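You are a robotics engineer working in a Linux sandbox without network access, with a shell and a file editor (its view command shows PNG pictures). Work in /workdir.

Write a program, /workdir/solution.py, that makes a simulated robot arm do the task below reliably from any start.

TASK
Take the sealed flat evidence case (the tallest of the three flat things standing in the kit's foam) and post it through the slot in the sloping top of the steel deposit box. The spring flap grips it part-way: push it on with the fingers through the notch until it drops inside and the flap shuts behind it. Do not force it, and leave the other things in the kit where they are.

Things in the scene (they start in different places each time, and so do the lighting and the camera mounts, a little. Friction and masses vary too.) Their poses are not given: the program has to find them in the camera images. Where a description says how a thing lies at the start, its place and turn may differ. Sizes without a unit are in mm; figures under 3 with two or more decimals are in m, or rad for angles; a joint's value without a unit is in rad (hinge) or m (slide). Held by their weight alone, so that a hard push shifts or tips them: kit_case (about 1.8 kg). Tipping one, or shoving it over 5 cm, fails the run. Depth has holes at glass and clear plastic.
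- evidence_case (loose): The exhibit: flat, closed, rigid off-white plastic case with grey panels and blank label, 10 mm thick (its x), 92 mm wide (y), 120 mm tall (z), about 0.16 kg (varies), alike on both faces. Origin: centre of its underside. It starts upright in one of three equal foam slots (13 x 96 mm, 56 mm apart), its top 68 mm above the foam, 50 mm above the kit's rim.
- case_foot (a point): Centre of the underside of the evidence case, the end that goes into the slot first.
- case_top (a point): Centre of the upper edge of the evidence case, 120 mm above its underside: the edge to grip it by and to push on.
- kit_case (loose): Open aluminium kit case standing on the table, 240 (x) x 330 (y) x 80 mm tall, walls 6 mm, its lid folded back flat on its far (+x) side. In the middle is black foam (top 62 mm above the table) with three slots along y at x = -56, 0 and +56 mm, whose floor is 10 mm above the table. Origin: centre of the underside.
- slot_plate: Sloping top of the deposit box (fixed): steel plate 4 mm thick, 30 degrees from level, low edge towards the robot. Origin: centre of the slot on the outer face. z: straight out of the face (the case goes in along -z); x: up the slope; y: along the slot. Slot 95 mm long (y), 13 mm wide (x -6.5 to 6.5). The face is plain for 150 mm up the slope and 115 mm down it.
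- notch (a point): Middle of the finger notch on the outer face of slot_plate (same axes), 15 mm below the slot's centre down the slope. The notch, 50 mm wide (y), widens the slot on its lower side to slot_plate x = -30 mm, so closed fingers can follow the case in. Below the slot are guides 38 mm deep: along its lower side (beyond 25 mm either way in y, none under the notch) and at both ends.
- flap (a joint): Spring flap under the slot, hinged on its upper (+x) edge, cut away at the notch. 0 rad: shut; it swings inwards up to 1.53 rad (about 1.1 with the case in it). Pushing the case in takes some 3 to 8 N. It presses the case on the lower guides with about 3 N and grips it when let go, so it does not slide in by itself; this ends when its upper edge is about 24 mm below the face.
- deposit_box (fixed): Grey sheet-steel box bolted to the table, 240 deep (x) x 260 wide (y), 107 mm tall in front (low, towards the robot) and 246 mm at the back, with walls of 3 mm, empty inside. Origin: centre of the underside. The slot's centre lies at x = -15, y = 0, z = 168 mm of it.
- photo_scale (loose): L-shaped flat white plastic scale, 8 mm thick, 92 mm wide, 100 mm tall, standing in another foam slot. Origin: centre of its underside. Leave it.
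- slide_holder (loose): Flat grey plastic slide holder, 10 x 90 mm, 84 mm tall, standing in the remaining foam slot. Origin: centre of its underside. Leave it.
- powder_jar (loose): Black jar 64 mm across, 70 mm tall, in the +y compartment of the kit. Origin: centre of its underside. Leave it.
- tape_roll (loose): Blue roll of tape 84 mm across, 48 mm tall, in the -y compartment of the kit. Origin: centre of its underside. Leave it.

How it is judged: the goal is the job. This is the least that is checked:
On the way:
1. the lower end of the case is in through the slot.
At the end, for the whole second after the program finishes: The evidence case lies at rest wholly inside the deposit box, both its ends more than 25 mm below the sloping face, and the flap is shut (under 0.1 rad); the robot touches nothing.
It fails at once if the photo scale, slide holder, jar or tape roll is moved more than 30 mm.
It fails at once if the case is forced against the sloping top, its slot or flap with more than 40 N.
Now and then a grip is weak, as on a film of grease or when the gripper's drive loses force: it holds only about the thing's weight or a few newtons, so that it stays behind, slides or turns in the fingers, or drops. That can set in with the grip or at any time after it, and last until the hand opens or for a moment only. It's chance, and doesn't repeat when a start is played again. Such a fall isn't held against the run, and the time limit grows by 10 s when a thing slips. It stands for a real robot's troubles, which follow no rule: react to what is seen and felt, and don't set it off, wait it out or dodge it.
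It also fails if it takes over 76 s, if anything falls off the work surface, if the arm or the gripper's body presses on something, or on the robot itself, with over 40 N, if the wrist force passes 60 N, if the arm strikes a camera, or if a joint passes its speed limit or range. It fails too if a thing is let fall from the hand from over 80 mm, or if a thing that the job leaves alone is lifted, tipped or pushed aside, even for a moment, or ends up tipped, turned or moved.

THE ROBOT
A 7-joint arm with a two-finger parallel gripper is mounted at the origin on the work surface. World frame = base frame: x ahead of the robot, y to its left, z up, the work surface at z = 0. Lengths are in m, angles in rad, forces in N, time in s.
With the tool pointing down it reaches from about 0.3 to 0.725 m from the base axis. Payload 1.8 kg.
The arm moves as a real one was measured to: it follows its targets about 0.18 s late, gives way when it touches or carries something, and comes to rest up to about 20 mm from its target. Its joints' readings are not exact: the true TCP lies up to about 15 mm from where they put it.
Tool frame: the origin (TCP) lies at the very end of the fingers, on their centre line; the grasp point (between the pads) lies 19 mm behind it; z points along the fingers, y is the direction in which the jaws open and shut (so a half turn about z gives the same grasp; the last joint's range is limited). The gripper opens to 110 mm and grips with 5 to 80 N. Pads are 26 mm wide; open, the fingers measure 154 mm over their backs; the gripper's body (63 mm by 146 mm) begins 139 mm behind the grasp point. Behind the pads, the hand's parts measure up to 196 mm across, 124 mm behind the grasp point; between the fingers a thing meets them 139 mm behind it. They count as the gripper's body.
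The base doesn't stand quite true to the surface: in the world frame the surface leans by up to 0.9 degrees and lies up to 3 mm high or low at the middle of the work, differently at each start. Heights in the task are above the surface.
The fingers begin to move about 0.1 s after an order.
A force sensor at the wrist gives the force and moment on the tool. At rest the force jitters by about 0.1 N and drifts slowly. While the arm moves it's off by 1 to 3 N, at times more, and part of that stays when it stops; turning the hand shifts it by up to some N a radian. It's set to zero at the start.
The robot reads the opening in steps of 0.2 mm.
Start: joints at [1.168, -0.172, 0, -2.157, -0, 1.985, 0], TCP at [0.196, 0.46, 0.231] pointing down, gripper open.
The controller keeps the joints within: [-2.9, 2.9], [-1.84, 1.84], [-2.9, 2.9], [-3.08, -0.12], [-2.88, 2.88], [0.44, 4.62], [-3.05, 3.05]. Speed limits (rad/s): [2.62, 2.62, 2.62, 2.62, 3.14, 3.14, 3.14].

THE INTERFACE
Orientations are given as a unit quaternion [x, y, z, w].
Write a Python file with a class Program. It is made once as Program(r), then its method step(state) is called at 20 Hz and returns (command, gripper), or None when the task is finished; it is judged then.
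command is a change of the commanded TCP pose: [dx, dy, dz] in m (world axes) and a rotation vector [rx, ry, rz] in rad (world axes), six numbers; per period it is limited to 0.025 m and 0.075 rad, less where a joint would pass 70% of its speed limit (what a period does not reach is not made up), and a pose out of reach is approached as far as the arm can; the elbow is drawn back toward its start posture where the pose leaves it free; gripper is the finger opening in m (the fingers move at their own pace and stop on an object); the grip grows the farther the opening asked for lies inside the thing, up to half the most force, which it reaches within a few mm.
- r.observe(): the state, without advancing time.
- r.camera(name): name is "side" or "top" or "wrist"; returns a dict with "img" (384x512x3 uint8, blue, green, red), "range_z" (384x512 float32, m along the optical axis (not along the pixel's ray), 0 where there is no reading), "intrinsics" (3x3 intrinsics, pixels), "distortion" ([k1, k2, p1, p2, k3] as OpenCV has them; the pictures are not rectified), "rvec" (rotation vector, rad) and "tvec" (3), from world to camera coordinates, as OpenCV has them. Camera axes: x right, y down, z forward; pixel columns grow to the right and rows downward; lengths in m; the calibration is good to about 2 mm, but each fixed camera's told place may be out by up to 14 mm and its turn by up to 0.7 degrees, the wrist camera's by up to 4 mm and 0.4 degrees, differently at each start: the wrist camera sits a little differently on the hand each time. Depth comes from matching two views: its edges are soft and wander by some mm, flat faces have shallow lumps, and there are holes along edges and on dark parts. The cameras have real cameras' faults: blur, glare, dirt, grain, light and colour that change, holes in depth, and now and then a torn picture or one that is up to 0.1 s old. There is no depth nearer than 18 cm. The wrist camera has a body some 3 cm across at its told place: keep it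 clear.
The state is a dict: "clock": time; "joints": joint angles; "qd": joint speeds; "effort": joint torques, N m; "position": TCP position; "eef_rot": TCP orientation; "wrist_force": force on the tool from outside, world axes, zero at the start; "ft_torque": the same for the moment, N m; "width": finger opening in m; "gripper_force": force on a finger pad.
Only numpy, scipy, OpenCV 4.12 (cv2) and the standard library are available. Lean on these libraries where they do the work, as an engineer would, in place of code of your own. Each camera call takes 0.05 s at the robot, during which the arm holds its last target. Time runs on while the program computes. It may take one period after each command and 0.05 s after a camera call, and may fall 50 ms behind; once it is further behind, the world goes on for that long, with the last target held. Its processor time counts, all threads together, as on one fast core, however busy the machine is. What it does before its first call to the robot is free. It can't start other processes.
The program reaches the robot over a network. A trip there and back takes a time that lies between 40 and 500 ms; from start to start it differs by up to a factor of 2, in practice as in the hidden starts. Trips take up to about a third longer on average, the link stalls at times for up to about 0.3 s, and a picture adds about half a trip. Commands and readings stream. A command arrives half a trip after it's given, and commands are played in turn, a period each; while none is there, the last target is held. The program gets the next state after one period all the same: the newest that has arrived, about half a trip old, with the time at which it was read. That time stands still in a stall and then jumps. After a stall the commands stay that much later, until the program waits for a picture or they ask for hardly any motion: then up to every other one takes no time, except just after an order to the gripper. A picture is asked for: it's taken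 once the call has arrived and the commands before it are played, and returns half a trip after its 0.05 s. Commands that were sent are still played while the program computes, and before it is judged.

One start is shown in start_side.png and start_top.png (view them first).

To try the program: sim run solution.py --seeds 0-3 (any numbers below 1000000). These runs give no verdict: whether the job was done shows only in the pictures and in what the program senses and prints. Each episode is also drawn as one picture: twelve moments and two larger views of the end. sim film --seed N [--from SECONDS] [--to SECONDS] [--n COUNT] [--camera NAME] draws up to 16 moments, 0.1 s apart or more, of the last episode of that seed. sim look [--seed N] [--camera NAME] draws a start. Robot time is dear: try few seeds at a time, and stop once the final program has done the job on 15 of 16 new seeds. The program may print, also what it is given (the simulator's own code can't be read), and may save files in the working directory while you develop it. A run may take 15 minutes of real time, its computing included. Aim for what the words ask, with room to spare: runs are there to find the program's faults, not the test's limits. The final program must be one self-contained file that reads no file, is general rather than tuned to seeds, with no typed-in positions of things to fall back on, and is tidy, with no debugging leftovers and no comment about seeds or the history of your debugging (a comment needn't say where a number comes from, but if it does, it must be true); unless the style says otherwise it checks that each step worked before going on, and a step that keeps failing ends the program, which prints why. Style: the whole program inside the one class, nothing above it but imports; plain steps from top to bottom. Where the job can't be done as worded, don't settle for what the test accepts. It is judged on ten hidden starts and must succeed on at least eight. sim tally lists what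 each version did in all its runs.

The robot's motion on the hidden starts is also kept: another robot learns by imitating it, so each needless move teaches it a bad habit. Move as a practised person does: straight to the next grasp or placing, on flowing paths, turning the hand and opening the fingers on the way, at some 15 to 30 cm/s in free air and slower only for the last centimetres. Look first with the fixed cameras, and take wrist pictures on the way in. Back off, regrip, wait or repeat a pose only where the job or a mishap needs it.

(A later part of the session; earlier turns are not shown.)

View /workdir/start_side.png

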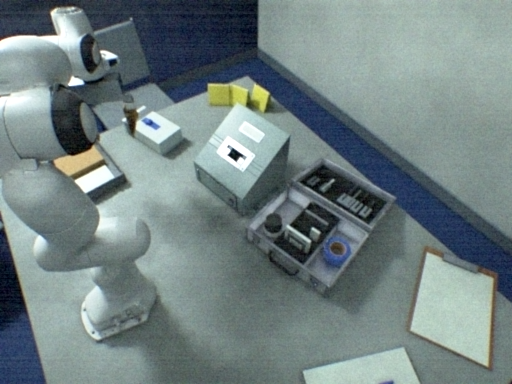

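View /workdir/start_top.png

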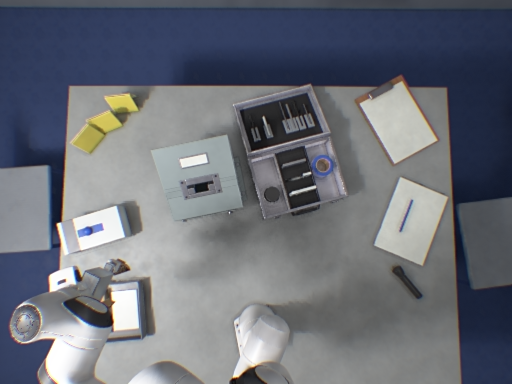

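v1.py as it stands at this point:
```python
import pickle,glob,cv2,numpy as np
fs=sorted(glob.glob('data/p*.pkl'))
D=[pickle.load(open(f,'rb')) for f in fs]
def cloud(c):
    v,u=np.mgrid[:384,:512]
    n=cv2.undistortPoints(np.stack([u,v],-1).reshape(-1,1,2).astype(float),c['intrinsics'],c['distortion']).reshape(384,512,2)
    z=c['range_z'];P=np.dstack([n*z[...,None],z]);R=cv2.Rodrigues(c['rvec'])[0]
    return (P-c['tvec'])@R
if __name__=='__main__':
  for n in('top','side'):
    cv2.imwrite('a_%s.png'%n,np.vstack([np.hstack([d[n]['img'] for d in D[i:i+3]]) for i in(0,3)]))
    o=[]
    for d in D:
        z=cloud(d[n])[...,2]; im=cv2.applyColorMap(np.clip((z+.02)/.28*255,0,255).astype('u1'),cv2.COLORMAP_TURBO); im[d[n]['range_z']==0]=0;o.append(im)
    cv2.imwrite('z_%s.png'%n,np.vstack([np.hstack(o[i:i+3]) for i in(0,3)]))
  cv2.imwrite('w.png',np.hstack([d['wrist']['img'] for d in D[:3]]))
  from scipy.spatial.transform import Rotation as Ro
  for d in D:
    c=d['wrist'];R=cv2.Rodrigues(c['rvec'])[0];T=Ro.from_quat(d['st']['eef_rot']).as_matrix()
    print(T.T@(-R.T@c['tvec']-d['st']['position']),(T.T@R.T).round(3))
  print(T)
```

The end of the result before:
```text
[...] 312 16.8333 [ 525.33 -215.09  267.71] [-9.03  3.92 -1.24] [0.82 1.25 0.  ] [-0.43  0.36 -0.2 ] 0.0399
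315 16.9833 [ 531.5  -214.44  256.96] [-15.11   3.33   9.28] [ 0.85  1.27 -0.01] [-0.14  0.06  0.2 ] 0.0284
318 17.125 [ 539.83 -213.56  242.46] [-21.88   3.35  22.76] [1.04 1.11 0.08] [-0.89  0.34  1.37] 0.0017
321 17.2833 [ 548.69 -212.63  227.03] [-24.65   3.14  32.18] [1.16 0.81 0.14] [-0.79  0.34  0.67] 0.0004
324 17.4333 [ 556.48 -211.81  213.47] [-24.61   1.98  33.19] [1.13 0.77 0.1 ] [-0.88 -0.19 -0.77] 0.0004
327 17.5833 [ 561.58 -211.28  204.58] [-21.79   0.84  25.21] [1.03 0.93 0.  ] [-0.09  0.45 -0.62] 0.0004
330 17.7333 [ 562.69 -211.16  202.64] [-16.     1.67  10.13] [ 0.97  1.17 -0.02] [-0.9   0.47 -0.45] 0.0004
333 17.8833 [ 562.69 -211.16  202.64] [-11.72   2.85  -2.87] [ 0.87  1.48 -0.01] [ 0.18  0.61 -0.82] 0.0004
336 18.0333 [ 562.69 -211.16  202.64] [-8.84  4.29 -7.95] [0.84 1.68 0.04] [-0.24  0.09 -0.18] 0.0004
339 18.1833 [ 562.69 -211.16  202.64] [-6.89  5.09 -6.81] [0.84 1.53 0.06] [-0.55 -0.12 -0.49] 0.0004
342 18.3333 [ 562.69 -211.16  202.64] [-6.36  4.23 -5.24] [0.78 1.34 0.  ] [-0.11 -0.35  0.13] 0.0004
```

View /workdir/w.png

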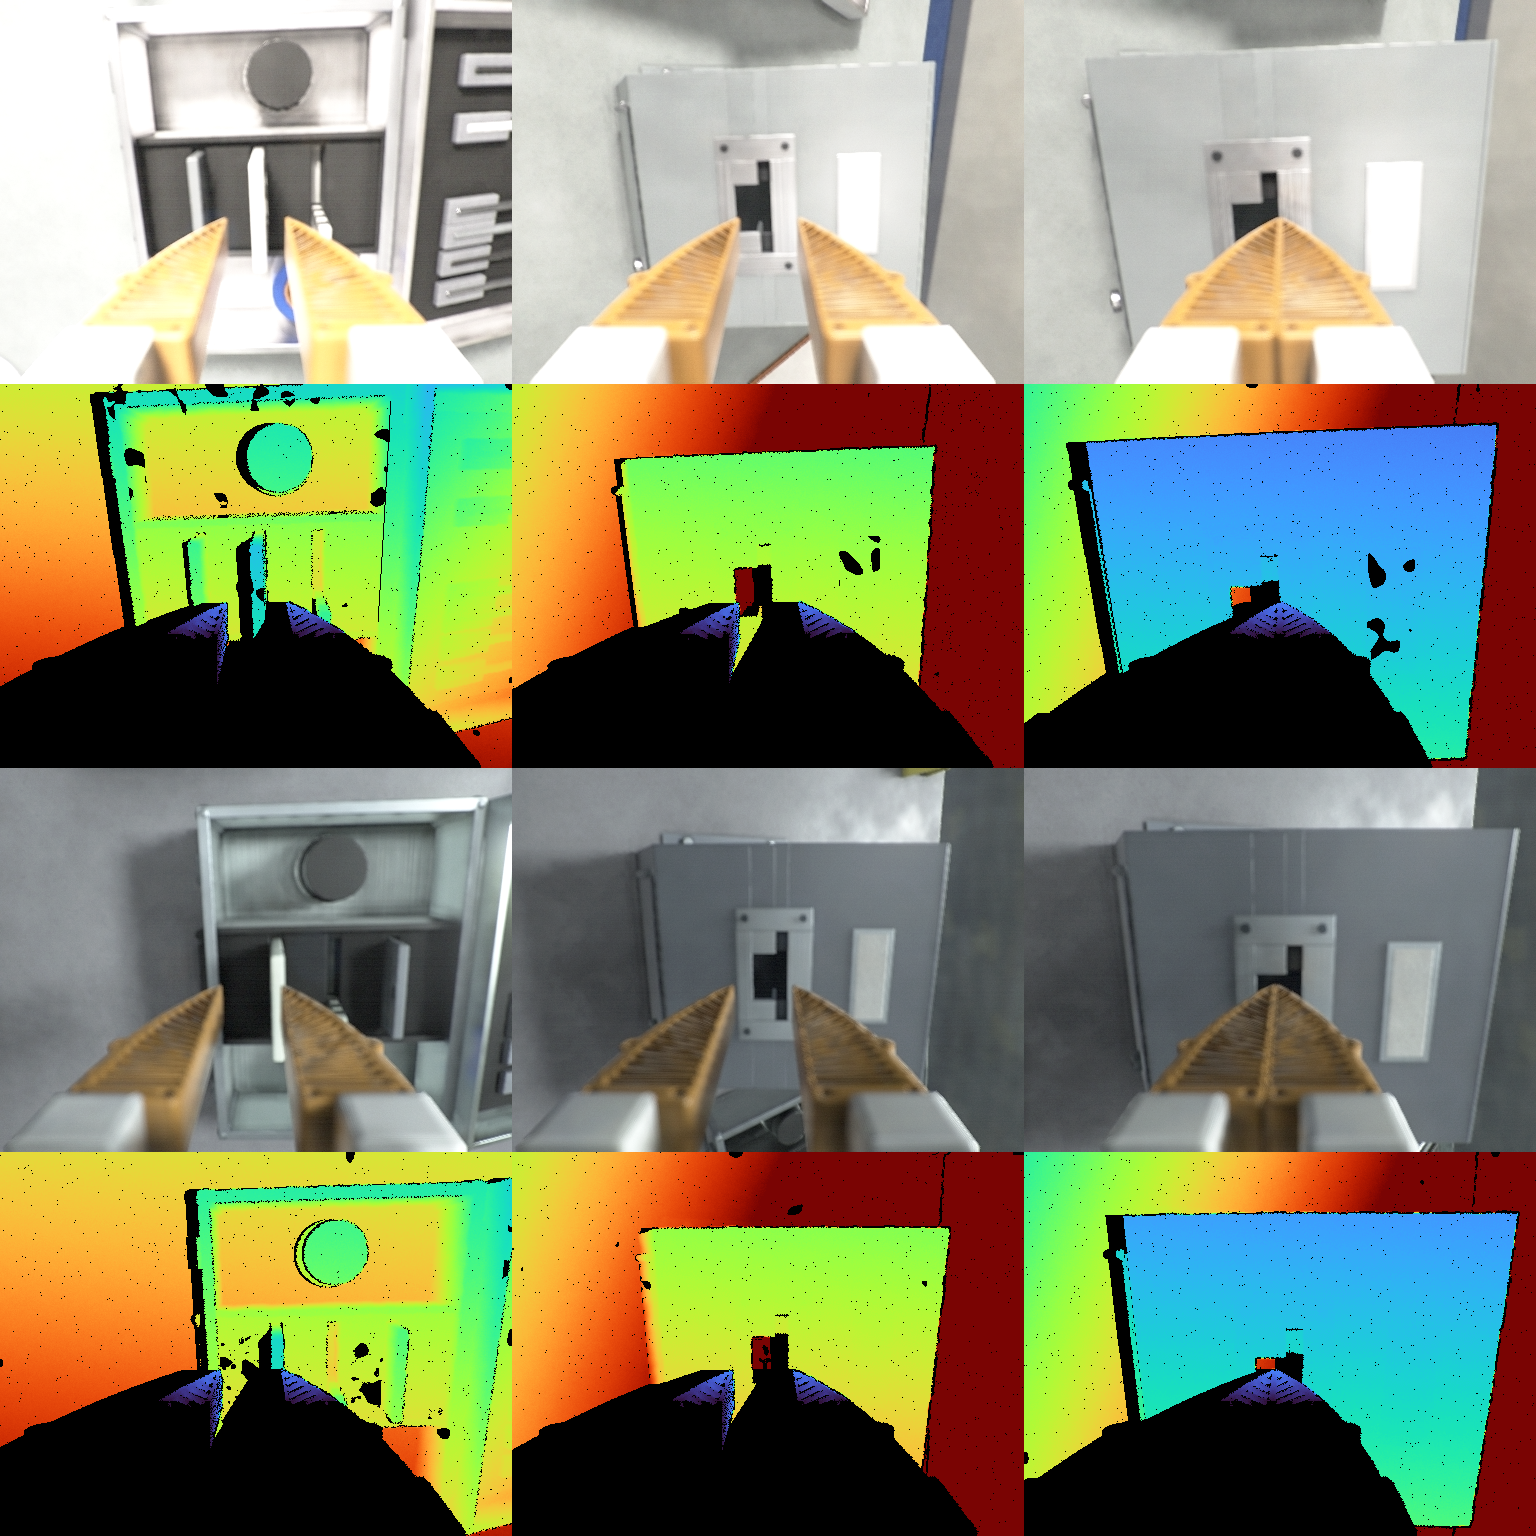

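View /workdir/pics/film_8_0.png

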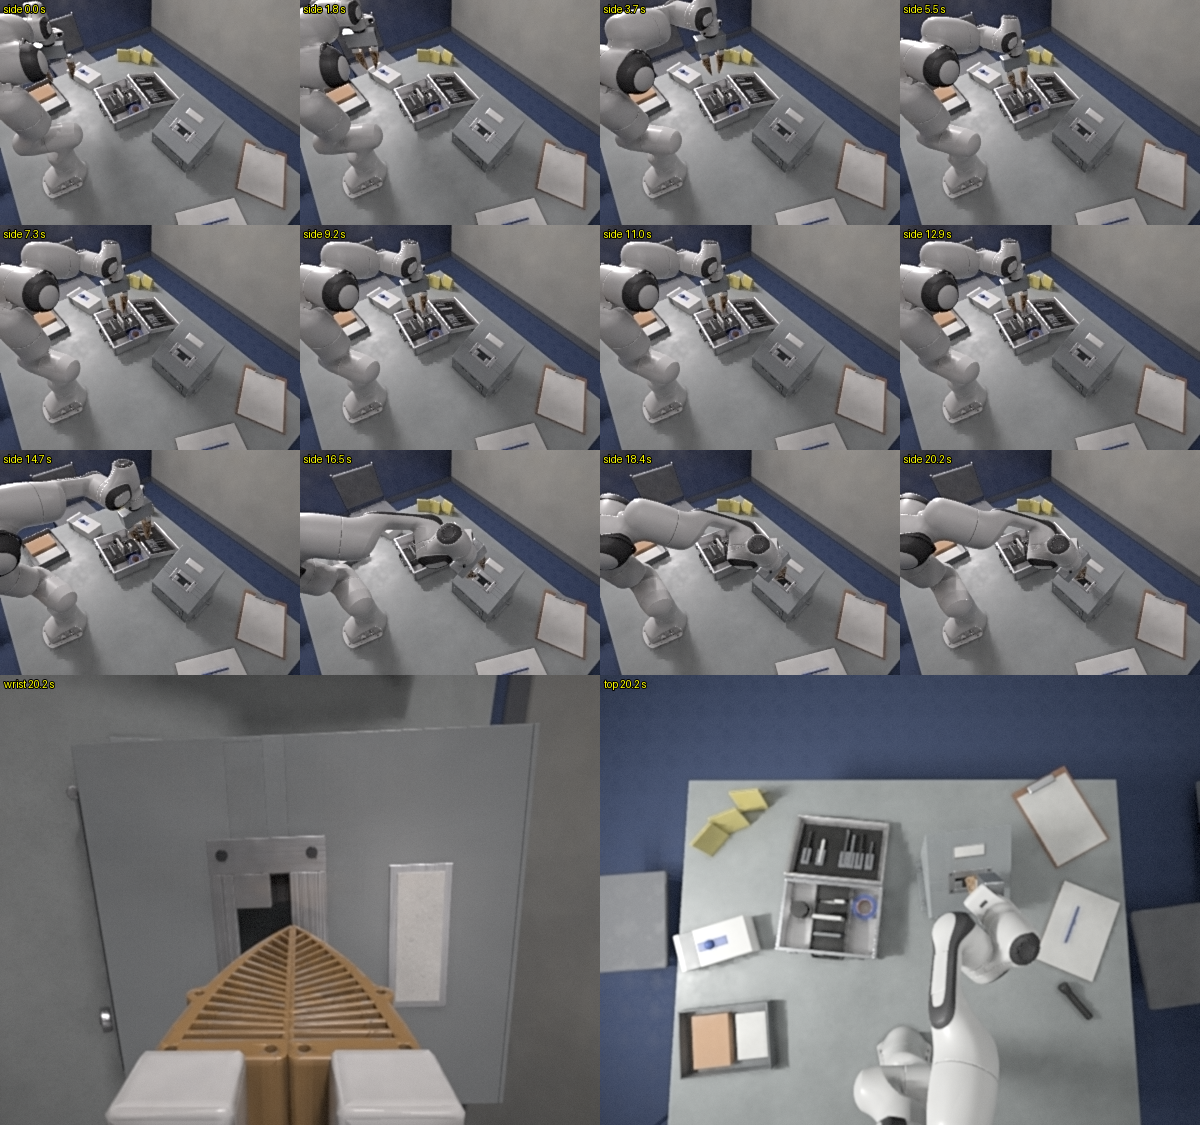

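```bash
cd /workdir; cat > v4.py <<'E'
from v1 import *
from scipy.spatial.transform import Rotation as Ro
import matplotlib
E
python3 -c "import matplotlib" ; cat > v4.py <<'E'
from v1 import *
from scipy.spatial.transform import Rotation as Ro
np.set_printoptions(precision=2,suppress=True,linewidth=200)
rows=[]
for f in sorted(glob.glob('data/e_*')):
    log,pics=pickle.load(open(f,'rb'))
    r=[]
    for t,c,s in pics:
        if t in('hover','slot120','slot40'):
            r.append(cv2.resize(c['img'][120:300,190:330],None,fx=4,fy=4,interpolation=cv2.INTER_CUBIC))
        if t in('start','hover0','hover','hover2','slot120','slot40'):
            T=Ro.from_quat(s['eef_rot']).as_matrix();R=cv2.Rodrigues(c['rvec'])[0]
            print(t,s['width'],T.T@(-R.T@c['tvec']-s['position'])*1e3)
            if t=='start': s=log[0][0];T=Ro.from_quat(s['eef_rot']).as_matrix()
            P=(cloud(c)-s['position'])@T*1e3
            k=(c['range_z']>0)&(P[...,2]<8)&(abs(P[...,0])<30)
            Q=P[k]
            if t in('slot40','slot120','start'):
              for z in range(-50,6,5):
                q=Q[(Q[:,2]>z)&(Q[:,2]<z+5)]
                if len(q)>5:
                    a,b=q[q[:,1]<0],q[q[:,1]>0]
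                    if len(a) and len(b):print('  ',z,len(q),'y',np.percentile(a[:,1],[1,99]),np.percentile(b[:,1],[1,99]),'x',np.percentile(q[:,0],[5,50,95]))
    rows+=[np.hstack(r)]
cv2.imwrite('w.png',np.vstack(rows))
E
python3 v4.py
```

View /workdir/w.png

```text
start 0.110453 [  83.55    6.56 -222.04]
   -50 434 y [-75.33 -52.26] [57.02 81.4 ] x [-8.95  9.74 11.84]
   -45 418 y [-74.01 -52.19] [57.07 83.84] x [-8.61  9.37 11.82]
   -40 351 y [-72.33 -52.11] [56.96 81.14] x [-8.42  9.52 11.9 ]
   -35 325 y [-69.73 -52.14] [56.82 89.32] x [-8.8   9.12 11.9 ]
   -30 302 y [-67.83 -52.14] [56.59 74.18] x [-7.73  9.12 11.73]
   -25 218 y [-65.03 -52.09] [56.59 74.13] x [-9.36  8.63 11.76]
   -20 233 y [-62.24 -52.13] [56.74 75.92] x [-8.08  8.72 11.38]
   -15 167 y [-59.09 -51.97] [56.76 96.8 ] x [-10.36   7.27  11.37]
   -10 105 y [-59.3  -51.96] [56.65 79.22] x [-9.3   6.6  11.26]
   -5 27 y [-56.86 -53.19] [56.8  97.79] x [-16.03   1.7   10.46]
   0 12 y [-56.19 -55.06] [58.95 96.82] x [-13.45   3.86   8.84]
hover0 0.039928 [  83.48    6.62 -233.64]
hover 0.039928 [  83.56    6.58 -222.05]
hover2 0.039928 [  83.58    6.54 -222.03]
slot120 0.039928 [  83.66    6.61 -222.21]
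   -50 327 y [-40.93 -16.92] [22.38 47.11] x [ 1.7  10.9  11.94]
   -45 292 y [-38.58 -16.94] [22.21 49.21] x [ 0.3  10.76 11.86]
   -40 227 y [-37.28 -17.03] [22.2  42.34] x [ 3.99 11.17 12.16]
   -35 210 y [-33.57 -17.07] [22.22 47.71] x [-3.09 10.77 12.14]
   -30 178 y [-31.51 -17.09] [21.99 40.03] x [-2.45 10.73 11.98]
   -25 120 y [-29.95 -17.18] [22.   46.29] x [-6.51 11.09 12.08]
   -20 123 y [-27.12 -17.25] [22.02 36.86] x [-2.66 10.75 11.87]
   -15 81 y [-24.83 -17.28] [21.95 54.72] x [ 0.   10.83 11.96]
   -10 58 y [-22.08 -17.39] [21.87 55.  ] x [-12.26  10.99  11.95]
   -5 15 y [-21.33 -17.67] [22.19 45.83] x [-23.7    0.58  10.69]
   0 13 y [-19.57 -18.44] [29.13 34.66] x [-19.11  -8.45   8.04]
   5 8 y [-21.19 -18.77] [23.52 51.17] x [-28.13  -2.46   8.12]
slot40 0.000434 [  83.51    6.49 -221.95]
   -50 292 y [-21.26  -0.51] [ 0.05 28.44] x [ 9.16 10.97 11.82]
   -45 268 y [-19.95  -1.12] [ 1.   25.99] x [ 9.25 11.03 11.99]
   -40 202 y [-17.77  -0.32] [ 0.28 25.16] x [ 9.27 11.05 11.98]
   -35 175 y [-15.35  -0.94] [ 1.32 25.15] x [ 8.95 11.1  11.88]
   -30 148 y [-12.99  -0.07] [ 0.62 30.52] x [ 8.88 11.01 11.85]
   -25 116 y [-10.7  -0.1] [ 0.49 24.77] x [ 8.81 11.21 11.97]
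   -20 105 y [-8.   -2.43] [ 0.35 15.48] x [ 8.92 11.16 12.  ]
   -15 55 y [-4.84 -0.51] [ 0.18 24.09] x [ 9.3  11.35 12.  ]
   -10 53 y [-2.42 -0.09] [ 0.04 17.71] x [ 7.9  11.11 11.87]
start 0.110453 [  83.57    6.58 -222.09]
   -50 425 y [-79.64 -55.75] [53.55 80.2 ] x [-8.98 10.14 12.43]
   -45 428 y [-78.01 -55.89] [53.52 76.78] x [-8.01 10.46 12.47]
   -40 309 y [-75.65 -55.87] [53.28 79.47] x [-9.45  9.82 12.34]
   -35 301 y [-73.19 -55.8 ] [53.14 80.58] x [-9.85 10.2  12.24]
   -30 278 y [-71.26 -55.69] [53.14 79.41] x [-8.66  9.73 12.02]
   -25 194 y [-69.1  -55.59] [53.17 88.77] x [-9.35  9.42 12.18]
   -20 219 y [-66.4  -55.52] [53.26 74.55] x [-9.01  9.76 12.03]
   -15 169 y [-64.42 -55.61] [53.32 77.55] x [-10.15   9.34  12.12]
   -10 118 y [-60.94 -55.83] [53.03 72.81] x [-11.53   8.08  11.95]
   -5 23 y [-65.49 -56.46] [53.48 70.11] x [-18.32   4.47  11.62]
   0 13 y [-64.28 -57.59] [56.85 65.64] x [-21.5    4.36   9.86]
hover0 0.039928 [  83.45    6.41 -233.55]
hover 0.039928 [  83.56    6.58 -222.01]
hover2 0.039928 [  83.54    6.55 -222.06]
slot120 0.039928 [  83.52    6.62 -222.1 ]
   -50 351 y [-45.05 -20.8 ] [18.47 42.06] x [ 1.5  11.26 12.28]
   -45 308 y [-41.97 -20.78] [18.38 42.85] x [-6.24 11.06 12.41]
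   -40 208 y [-40.64 -20.79] [18.61 42.67] x [-6.97 11.21 12.52]
   -35 228 y [-37.65 -20.81] [18.35 40.94] x [-4.74 11.11 12.37]
   -30 157 y [-35.99 -20.9 ] [18.49 38.56] x [-4.98 10.97 12.28]
   -25 130 y [-33.81 -21.01] [18.45 35.15] x [-5.11 11.29 12.24]
   -20 131 y [-31.67 -21.03] [18.81 41.4 ] x [-5.46 10.66 11.98]
   -15 76 y [-28.15 -21.07] [18.31 39.84] x [-8.59 10.73 11.91]
   -10 56 y [-26.28 -21.16] [18.3  42.31] x [-10.9   10.97  11.73]
   -5 14 y [-25.97 -21.94] [19.56 40.87] x [-22.25   4.    10.59]
   5 7 y [-22.88 -22.55] [24.92 44.58] x [-11.96  -0.08   7.03]
slot40 0.000434 [  83.54    6.48 -221.63]
   -50 289 y [-24.92  -0.27] [ 0.19 23.3 ] x [ 9.47 11.23 12.12]
   -45 276 y [-23.6   -0.19] [ 0.9 22.7] x [ 9.57 11.3  12.23]
   -40 199 y [-21.19  -0.36] [ 0.15 19.44] x [ 9.31 11.36 12.32]
   -35 206 y [-18.83  -0.46] [ 0.64 21.51] x [ 9.41 11.26 12.42]
   -30 153 y [-17.79  -0.12] [ 1.66 20.37] x [ 9.09 11.29 12.46]
   -25 120 y [-14.46  -0.25] [ 0.34 11.5 ] x [ 9.08 11.49 12.4 ]
   -20 103 y [-11.49  -0.43] [1.4  8.61] x [ 9.08 11.35 12.37]
   -15 52 y [-9.41 -0.57] [ 0.49 24.26] x [ 9.55 11.49 12.25]
   -10 62 y [-7.83 -0.04] [ 0.53 13.51] x [ 9.22 11.57 12.18]
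   -5 9 y [-4.07 -0.86] [ 0.5  22.33] x [-1.2  11.54 12.06]
Traceback (most recent call last):
  File "<string>", line 1, in <module>
    import matplotlib
ModuleNotFoundError: No module named 'matplotlib'
```

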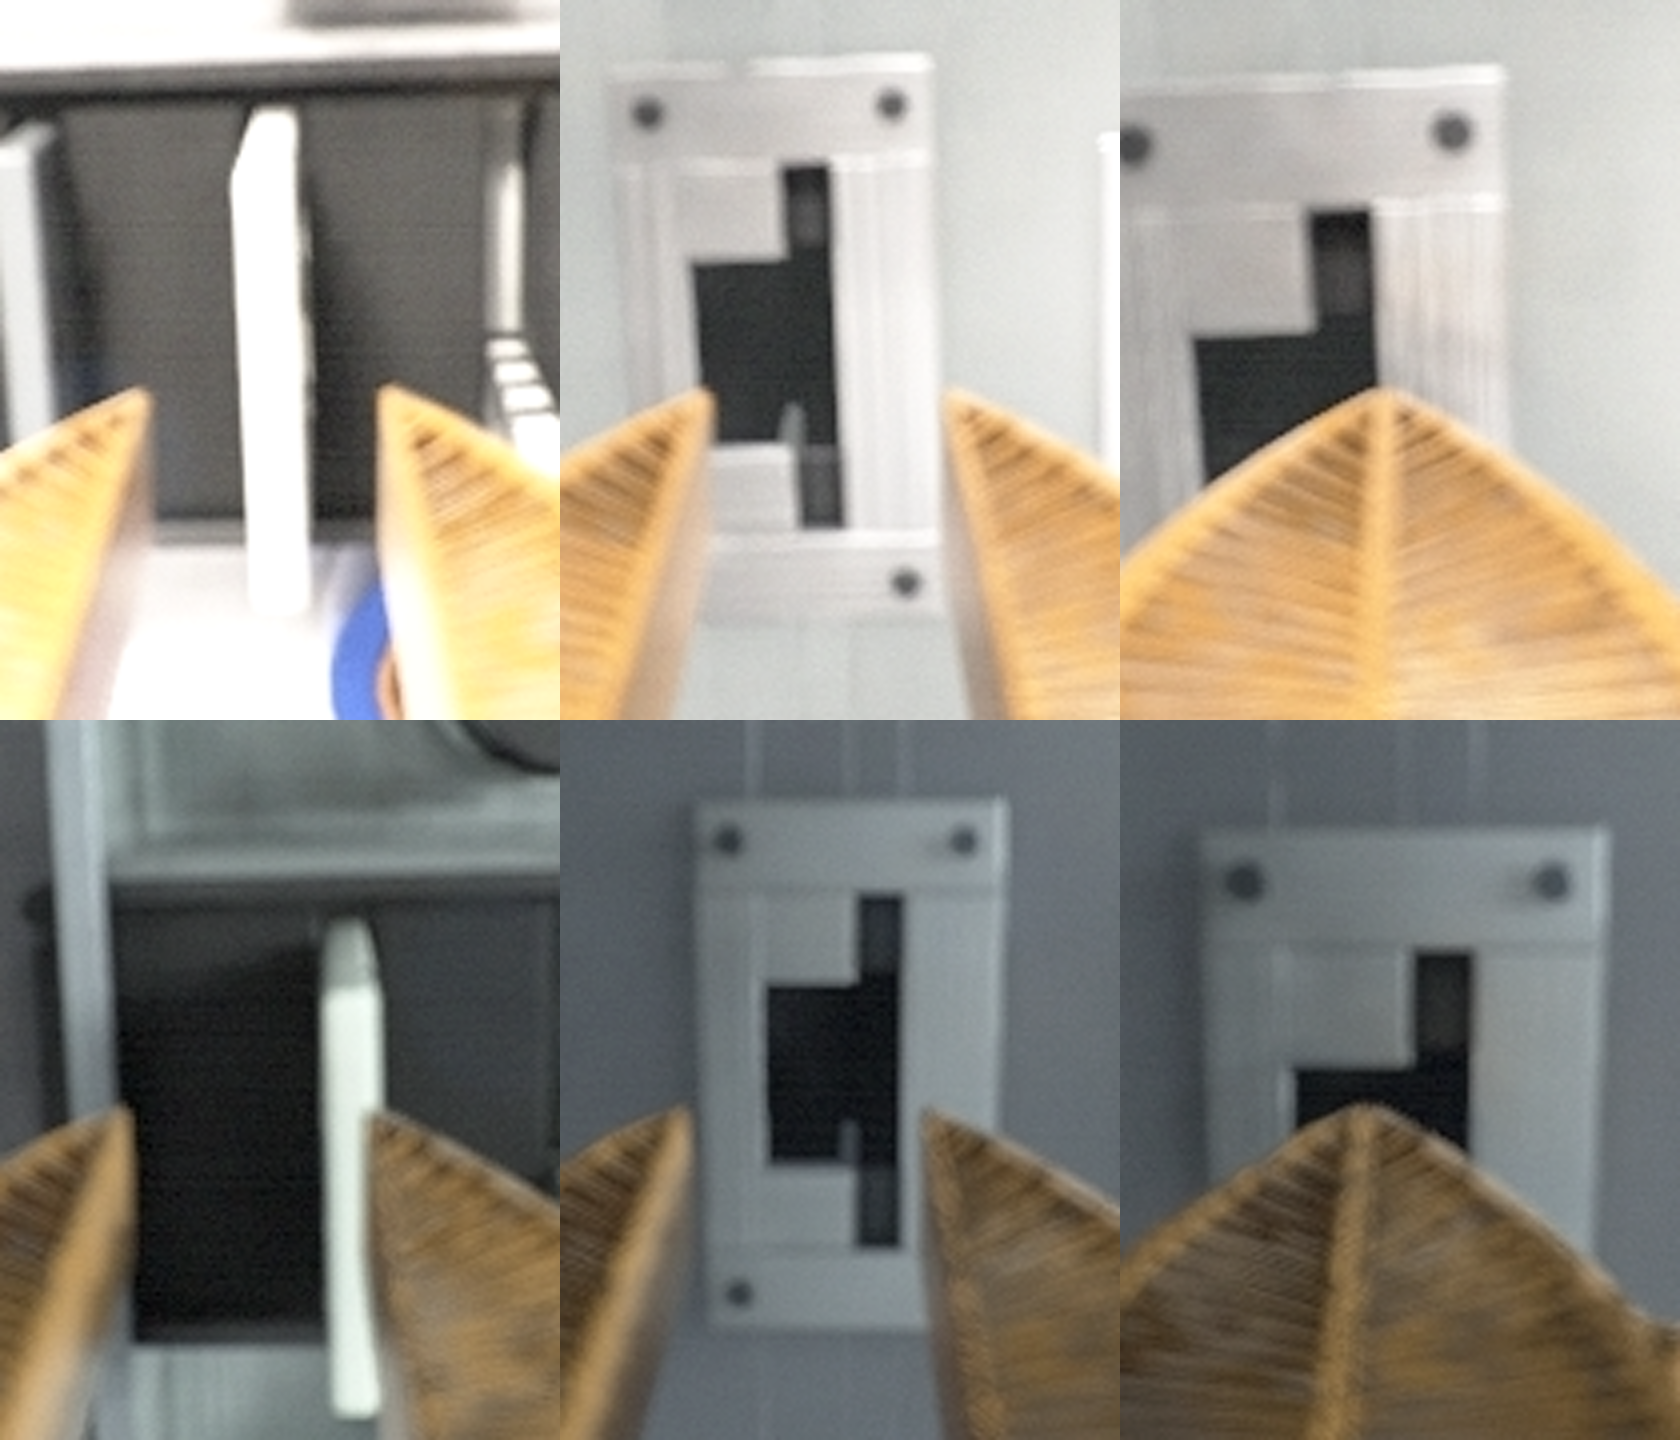

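```bash
cd /workdir; cat > kin.py <<'E'
import numpy as np,cv2
from scipy.spatial.transform import Rotation as Ro
DH=[(0,.333,0),(0,0,-1),(0,.316,1),(.0825,0,1),(-.0825,.384,-1),(0,0,1),(.088,0,1)]
def fk(q,tool=np.eye(4)):
    T=np.eye(4);A=[]
    for (a,d,s),t in zip(DH,q):
        ca,sa=(1,0) if s==0 else (0,s);c,n=np.cos(t),np.sin(t)
        T=T@np.array([[c,-n,0,a],[n*ca,c*ca,-sa,-d*sa],[n*sa,c*sa,ca,d*ca],[0,0,0,1]]);A.append(T)
    T=T@tool
    J=np.array([np.r_[np.cross(a[:3,2],T[:3,3]-a[:3,3]),a[:3,2]] for a in A]).T
    return T,J
def pose(p,q):
    T=np.eye(4);T[:3,:3]=Ro.from_quat(q).as_matrix();T[:3,3]=p;return T
def plot(series,name,w=1500,h=170):
    ims=[]
    for title,t,ys in series:
        im=np.full((h,w,3),255,'u1');lo=min(min(y) for y in ys);hi=max(max(y) for y in ys);lo=min(lo,0);hi=max(hi,1e-9)
        X=((t-t[0])/(t[-1]-t[0])*(w-1));f=lambda y:(h-5)-(np.array(y)-lo)/(hi-lo)*(h-10)
        cv2.line(im,(0,int(f(0))),(w,int(f(0))),(180,)*3)
        for s in range(int(t[0])+1,int(t[-1])+1):
            x=int((s-t[0])/(t[-1]-t[0])*w);cv2.line(im,(x,0),(x,h),(230,)*3);cv2.putText(im,str(s),(x,h-3),0,.35,(0,0,0))
        for y,c in zip(ys,[(0,0,255),(0,160,0),(255,0,0),(0,0,0)]):cv2.polylines(im,[np.c_[X,f(y)].astype('i4')],False,c,1,cv2.LINE_AA)
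        cv2.putText(im,'%s [%.2f %.2f]'%(title,lo,hi),(5,14),0,.5,(0,0,0));im[-1]=0;ims.append(im)
    cv2.imwrite(name,np.vstack(ims))
E
cat > v5.py <<'E'
from kin import *
import pickle
np.set_printoptions(precision=4,suppress=True,linewidth=200)
log,pics=pickle.load(open('data/e_2204.pkl','rb'))
for i in(0,100,300):
    s=log[i][0];tool=np.linalg.inv(fk(s['joints'])[0])@pose(s['position'],s['eef_rot']);print(tool,s['joints'])
t=np.array([l[0]['clock'] for l in log]);Q=np.array([l[0]['joints'] for l in log]);V=np.array([l[0]['qd'] for l in log])
q=np.array([1.168,-.172,0,-2.157,0,1.985,0]);q0=q.copy();C=[]
for s,p,qq,g in log:
    T=pose(p,qq)
    for k in range(3):
        F,J=fk(q,tool);e=np.r_[p-F[:3,3],Ro.from_matrix(T[:3,:3]@F[:3,:3].T).as_rotvec()]
        q=q+np.linalg.pinv(J)@e
    N=np.eye(7)-np.linalg.pinv(J)@J
    q=q+N@(s['joints']-q)*.3
    C.append(q)
C=np.array(C)
Cd=np.array([np.interp(t-.28,t,C[:,j]) for j in range(7)]).T
plot([('j%d err mrad / vel'%(j+1),t,[np.clip((Cd-Q)[:,j]*1e3,-30,30),np.clip(V[:,j]*50,-30,30)]) for j in range(7)],'w.png')
E
python3 v5.py
```

View /workdir/w.png

```text
[[ 1.      0.     -0.      0.    ]
 [-0.      1.     -0.     -0.    ]
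 [ 0.      0.      1.      0.3483]
 [ 0.      0.      0.      1.    ]] [ 1.168  -0.1655  0.     -2.1561 -0.      1.9853  0.    ]
[[ 1.      0.      0.      0.    ]
 [-0.      1.     -0.     -0.    ]
 [-0.      0.      1.      0.3483]
 [ 0.      0.      0.      1.    ]] [ 0.6731 -0.0605 -0.1622 -2.1701 -0.0271  2.0887 -0.9323]
[[ 1.      0.      0.      0.    ]
 [ 0.      1.      0.      0.    ]
 [-0.     -0.      1.      0.3483]
 [ 0.      0.      0.      1.    ]] [ 0.1583 -0.473  -0.6358 -2.4591  0.0099  2.4877 -2.1582]
```

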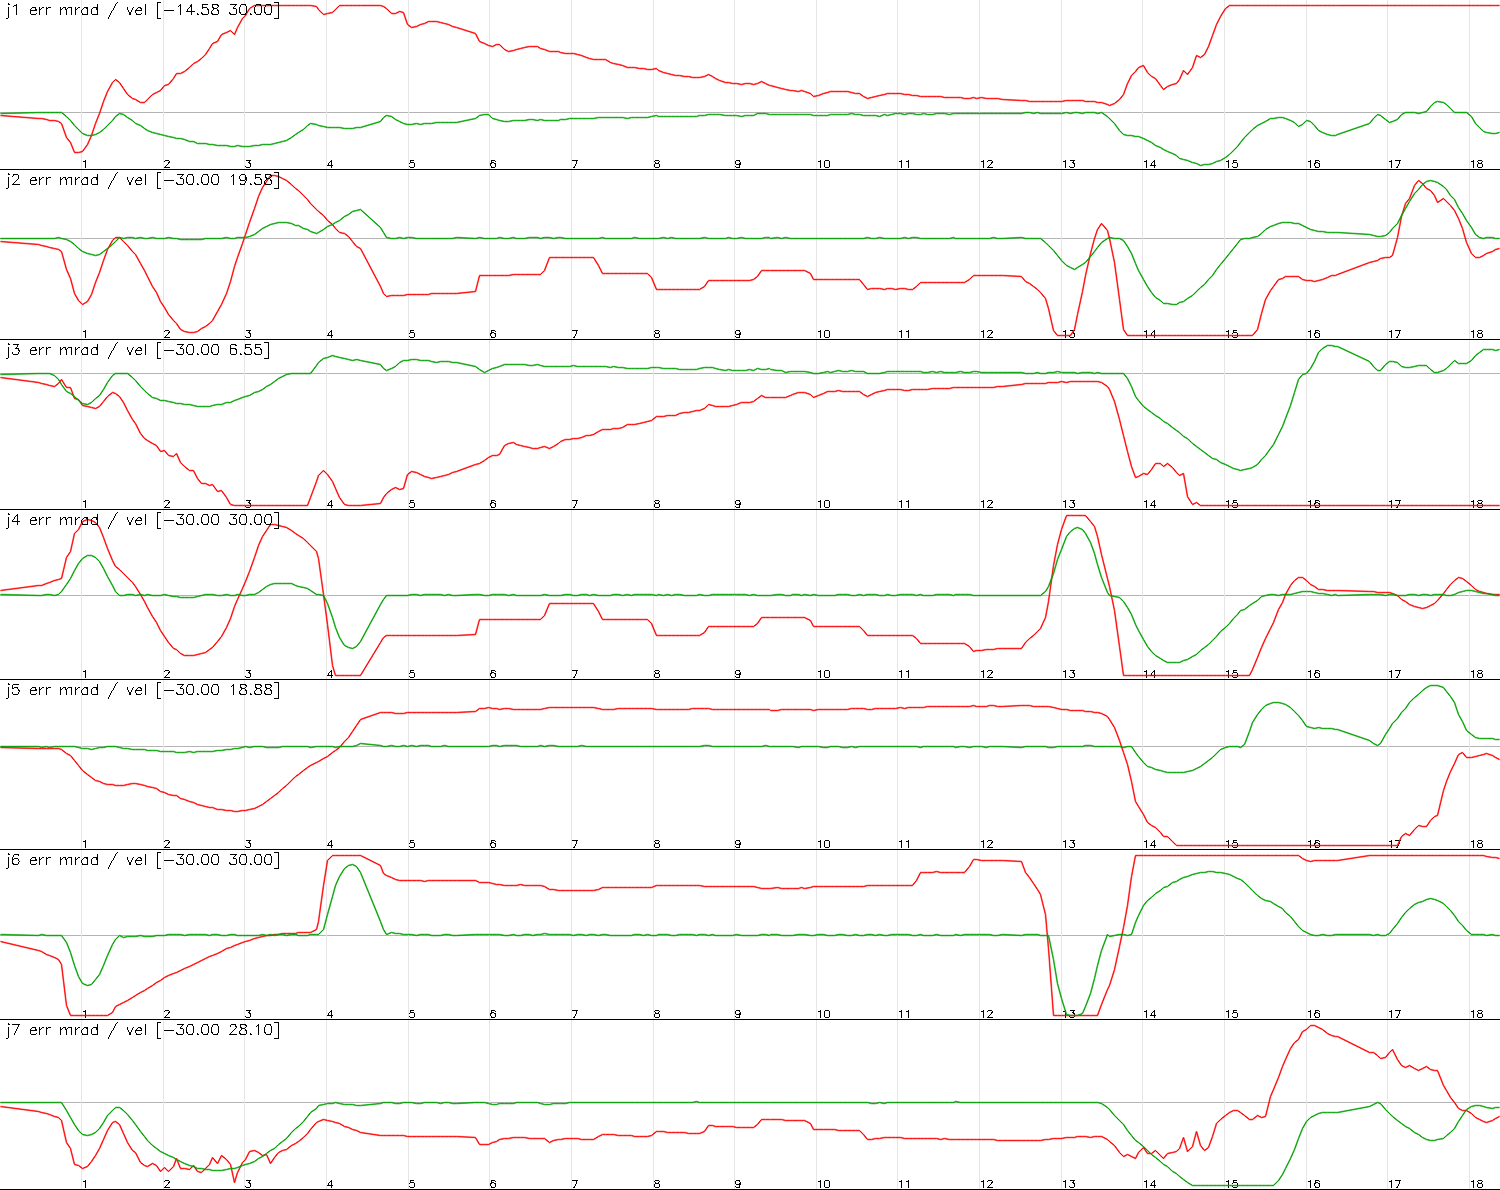

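```bash
cd /workdir; cat >> v5.py <<'E'
E_=np.array([l[0]['effort'] for l in log])
# gravity regressor
def greg(q):
    T=np.eye(4);A=[]
    for (a,d,s),t in zip(DH,q):
        ca,sa=(1,0) if s==0 else (0,s);c,n=np.cos(t),np.sin(t)
        T=T@np.array([[c,-n,0,a],[n*ca,c*ca,-sa,-d*sa],[n*sa,c*sa,ca,d*ca],[0,0,0,1]]);A.append(T)
    Y=np.zeros((7,28));g=np.array([0,0,9.81])
    for j in range(7):
        for l in range(j,7):
            Y[j,4*l]=np.cross(A[l][:3,3]-A[j][:3,3],g)@A[j][:3,2]
            for k in range(3):Y[j,4*l+1+k]=np.cross(A[l][:3,k],g)@A[j][:3,2]
    return Y
Y=np.array([greg(q) for q in Q]);w=np.linalg.lstsq(Y.reshape(-1,28),E_.ravel(),rcond=1e-3)[0]
Rz=E_-Y@w
plot([('j%d effort-g / vel'%(j+1),t,[Rz[:,j],V[:,j]*3]) for j in range(7)],'w.png')
for i in range(80,230,15):print(t[i],Q[i],V[i,[0,2]])
E
python3 v5.py
```

View /workdir/w.png

```text
[[ 1.      0.     -0.      0.    ]
 [-0.      1.     -0.     -0.    ]
 [ 0.      0.      1.      0.3483]
 [ 0.      0.      0.      1.    ]] [ 1.168  -0.1655  0.     -2.1561 -0.      1.9853  0.    ]
[[ 1.      0.      0.      0.    ]
 [-0.      1.     -0.     -0.    ]
 [-0.      0.      1.      0.3483]
 [ 0.      0.      0.      1.    ]] [ 0.6731 -0.0605 -0.1622 -2.1701 -0.0271  2.0887 -0.9323]
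[[ 1.      0.      0.      0.    ]
 [ 0.      1.      0.      0.    ]
 [-0.     -0.      1.      0.3483]
 [ 0.      0.      0.      1.    ]] [ 0.1583 -0.473  -0.6358 -2.4591  0.0099  2.4877 -2.1582]
4.425 [ 0.7388 -0.0951 -0.2233 -2.1169 -0.0363  2.0127 -0.9249] [-0.0846  0.061 ]
5.35 [ 0.6868 -0.0605 -0.1757 -2.1702 -0.0283  2.0888 -0.9314] [-0.0567  0.0529]
6.2917 [ 0.6468 -0.0606 -0.1387 -2.1702 -0.0244  2.0896 -0.9365] [-0.0454  0.0433]
7.0333 [ 0.6168 -0.0606 -0.1111 -2.1702 -0.0216  2.0907 -0.9405] [-0.0348  0.036 ]
7.7833 [ 0.5953 -0.0605 -0.0876 -2.1702 -0.02    2.0906 -0.9406] [-0.0293  0.0222]
8.5333 [ 0.5793 -0.0606 -0.0703 -2.1702 -0.0186  2.0907 -0.9405] [-0.0206  0.017 ]
9.2833 [ 0.5684 -0.0606 -0.0561 -2.1702 -0.0167  2.0906 -0.9406] [-0.0063  0.0221]
10.0333 [ 0.5604 -0.0606 -0.0471 -2.1702 -0.0157  2.0906 -0.9406] [-0.0183  0.0006]
10.7833 [ 0.551  -0.0606 -0.0421 -2.1702 -0.0157  2.0907 -0.941 ] [-0.0187  0.0015]
11.525 [ 0.545  -0.0605 -0.0364 -2.1702 -0.0157  2.0907 -0.9412] [-0.0066  0.0079]
```

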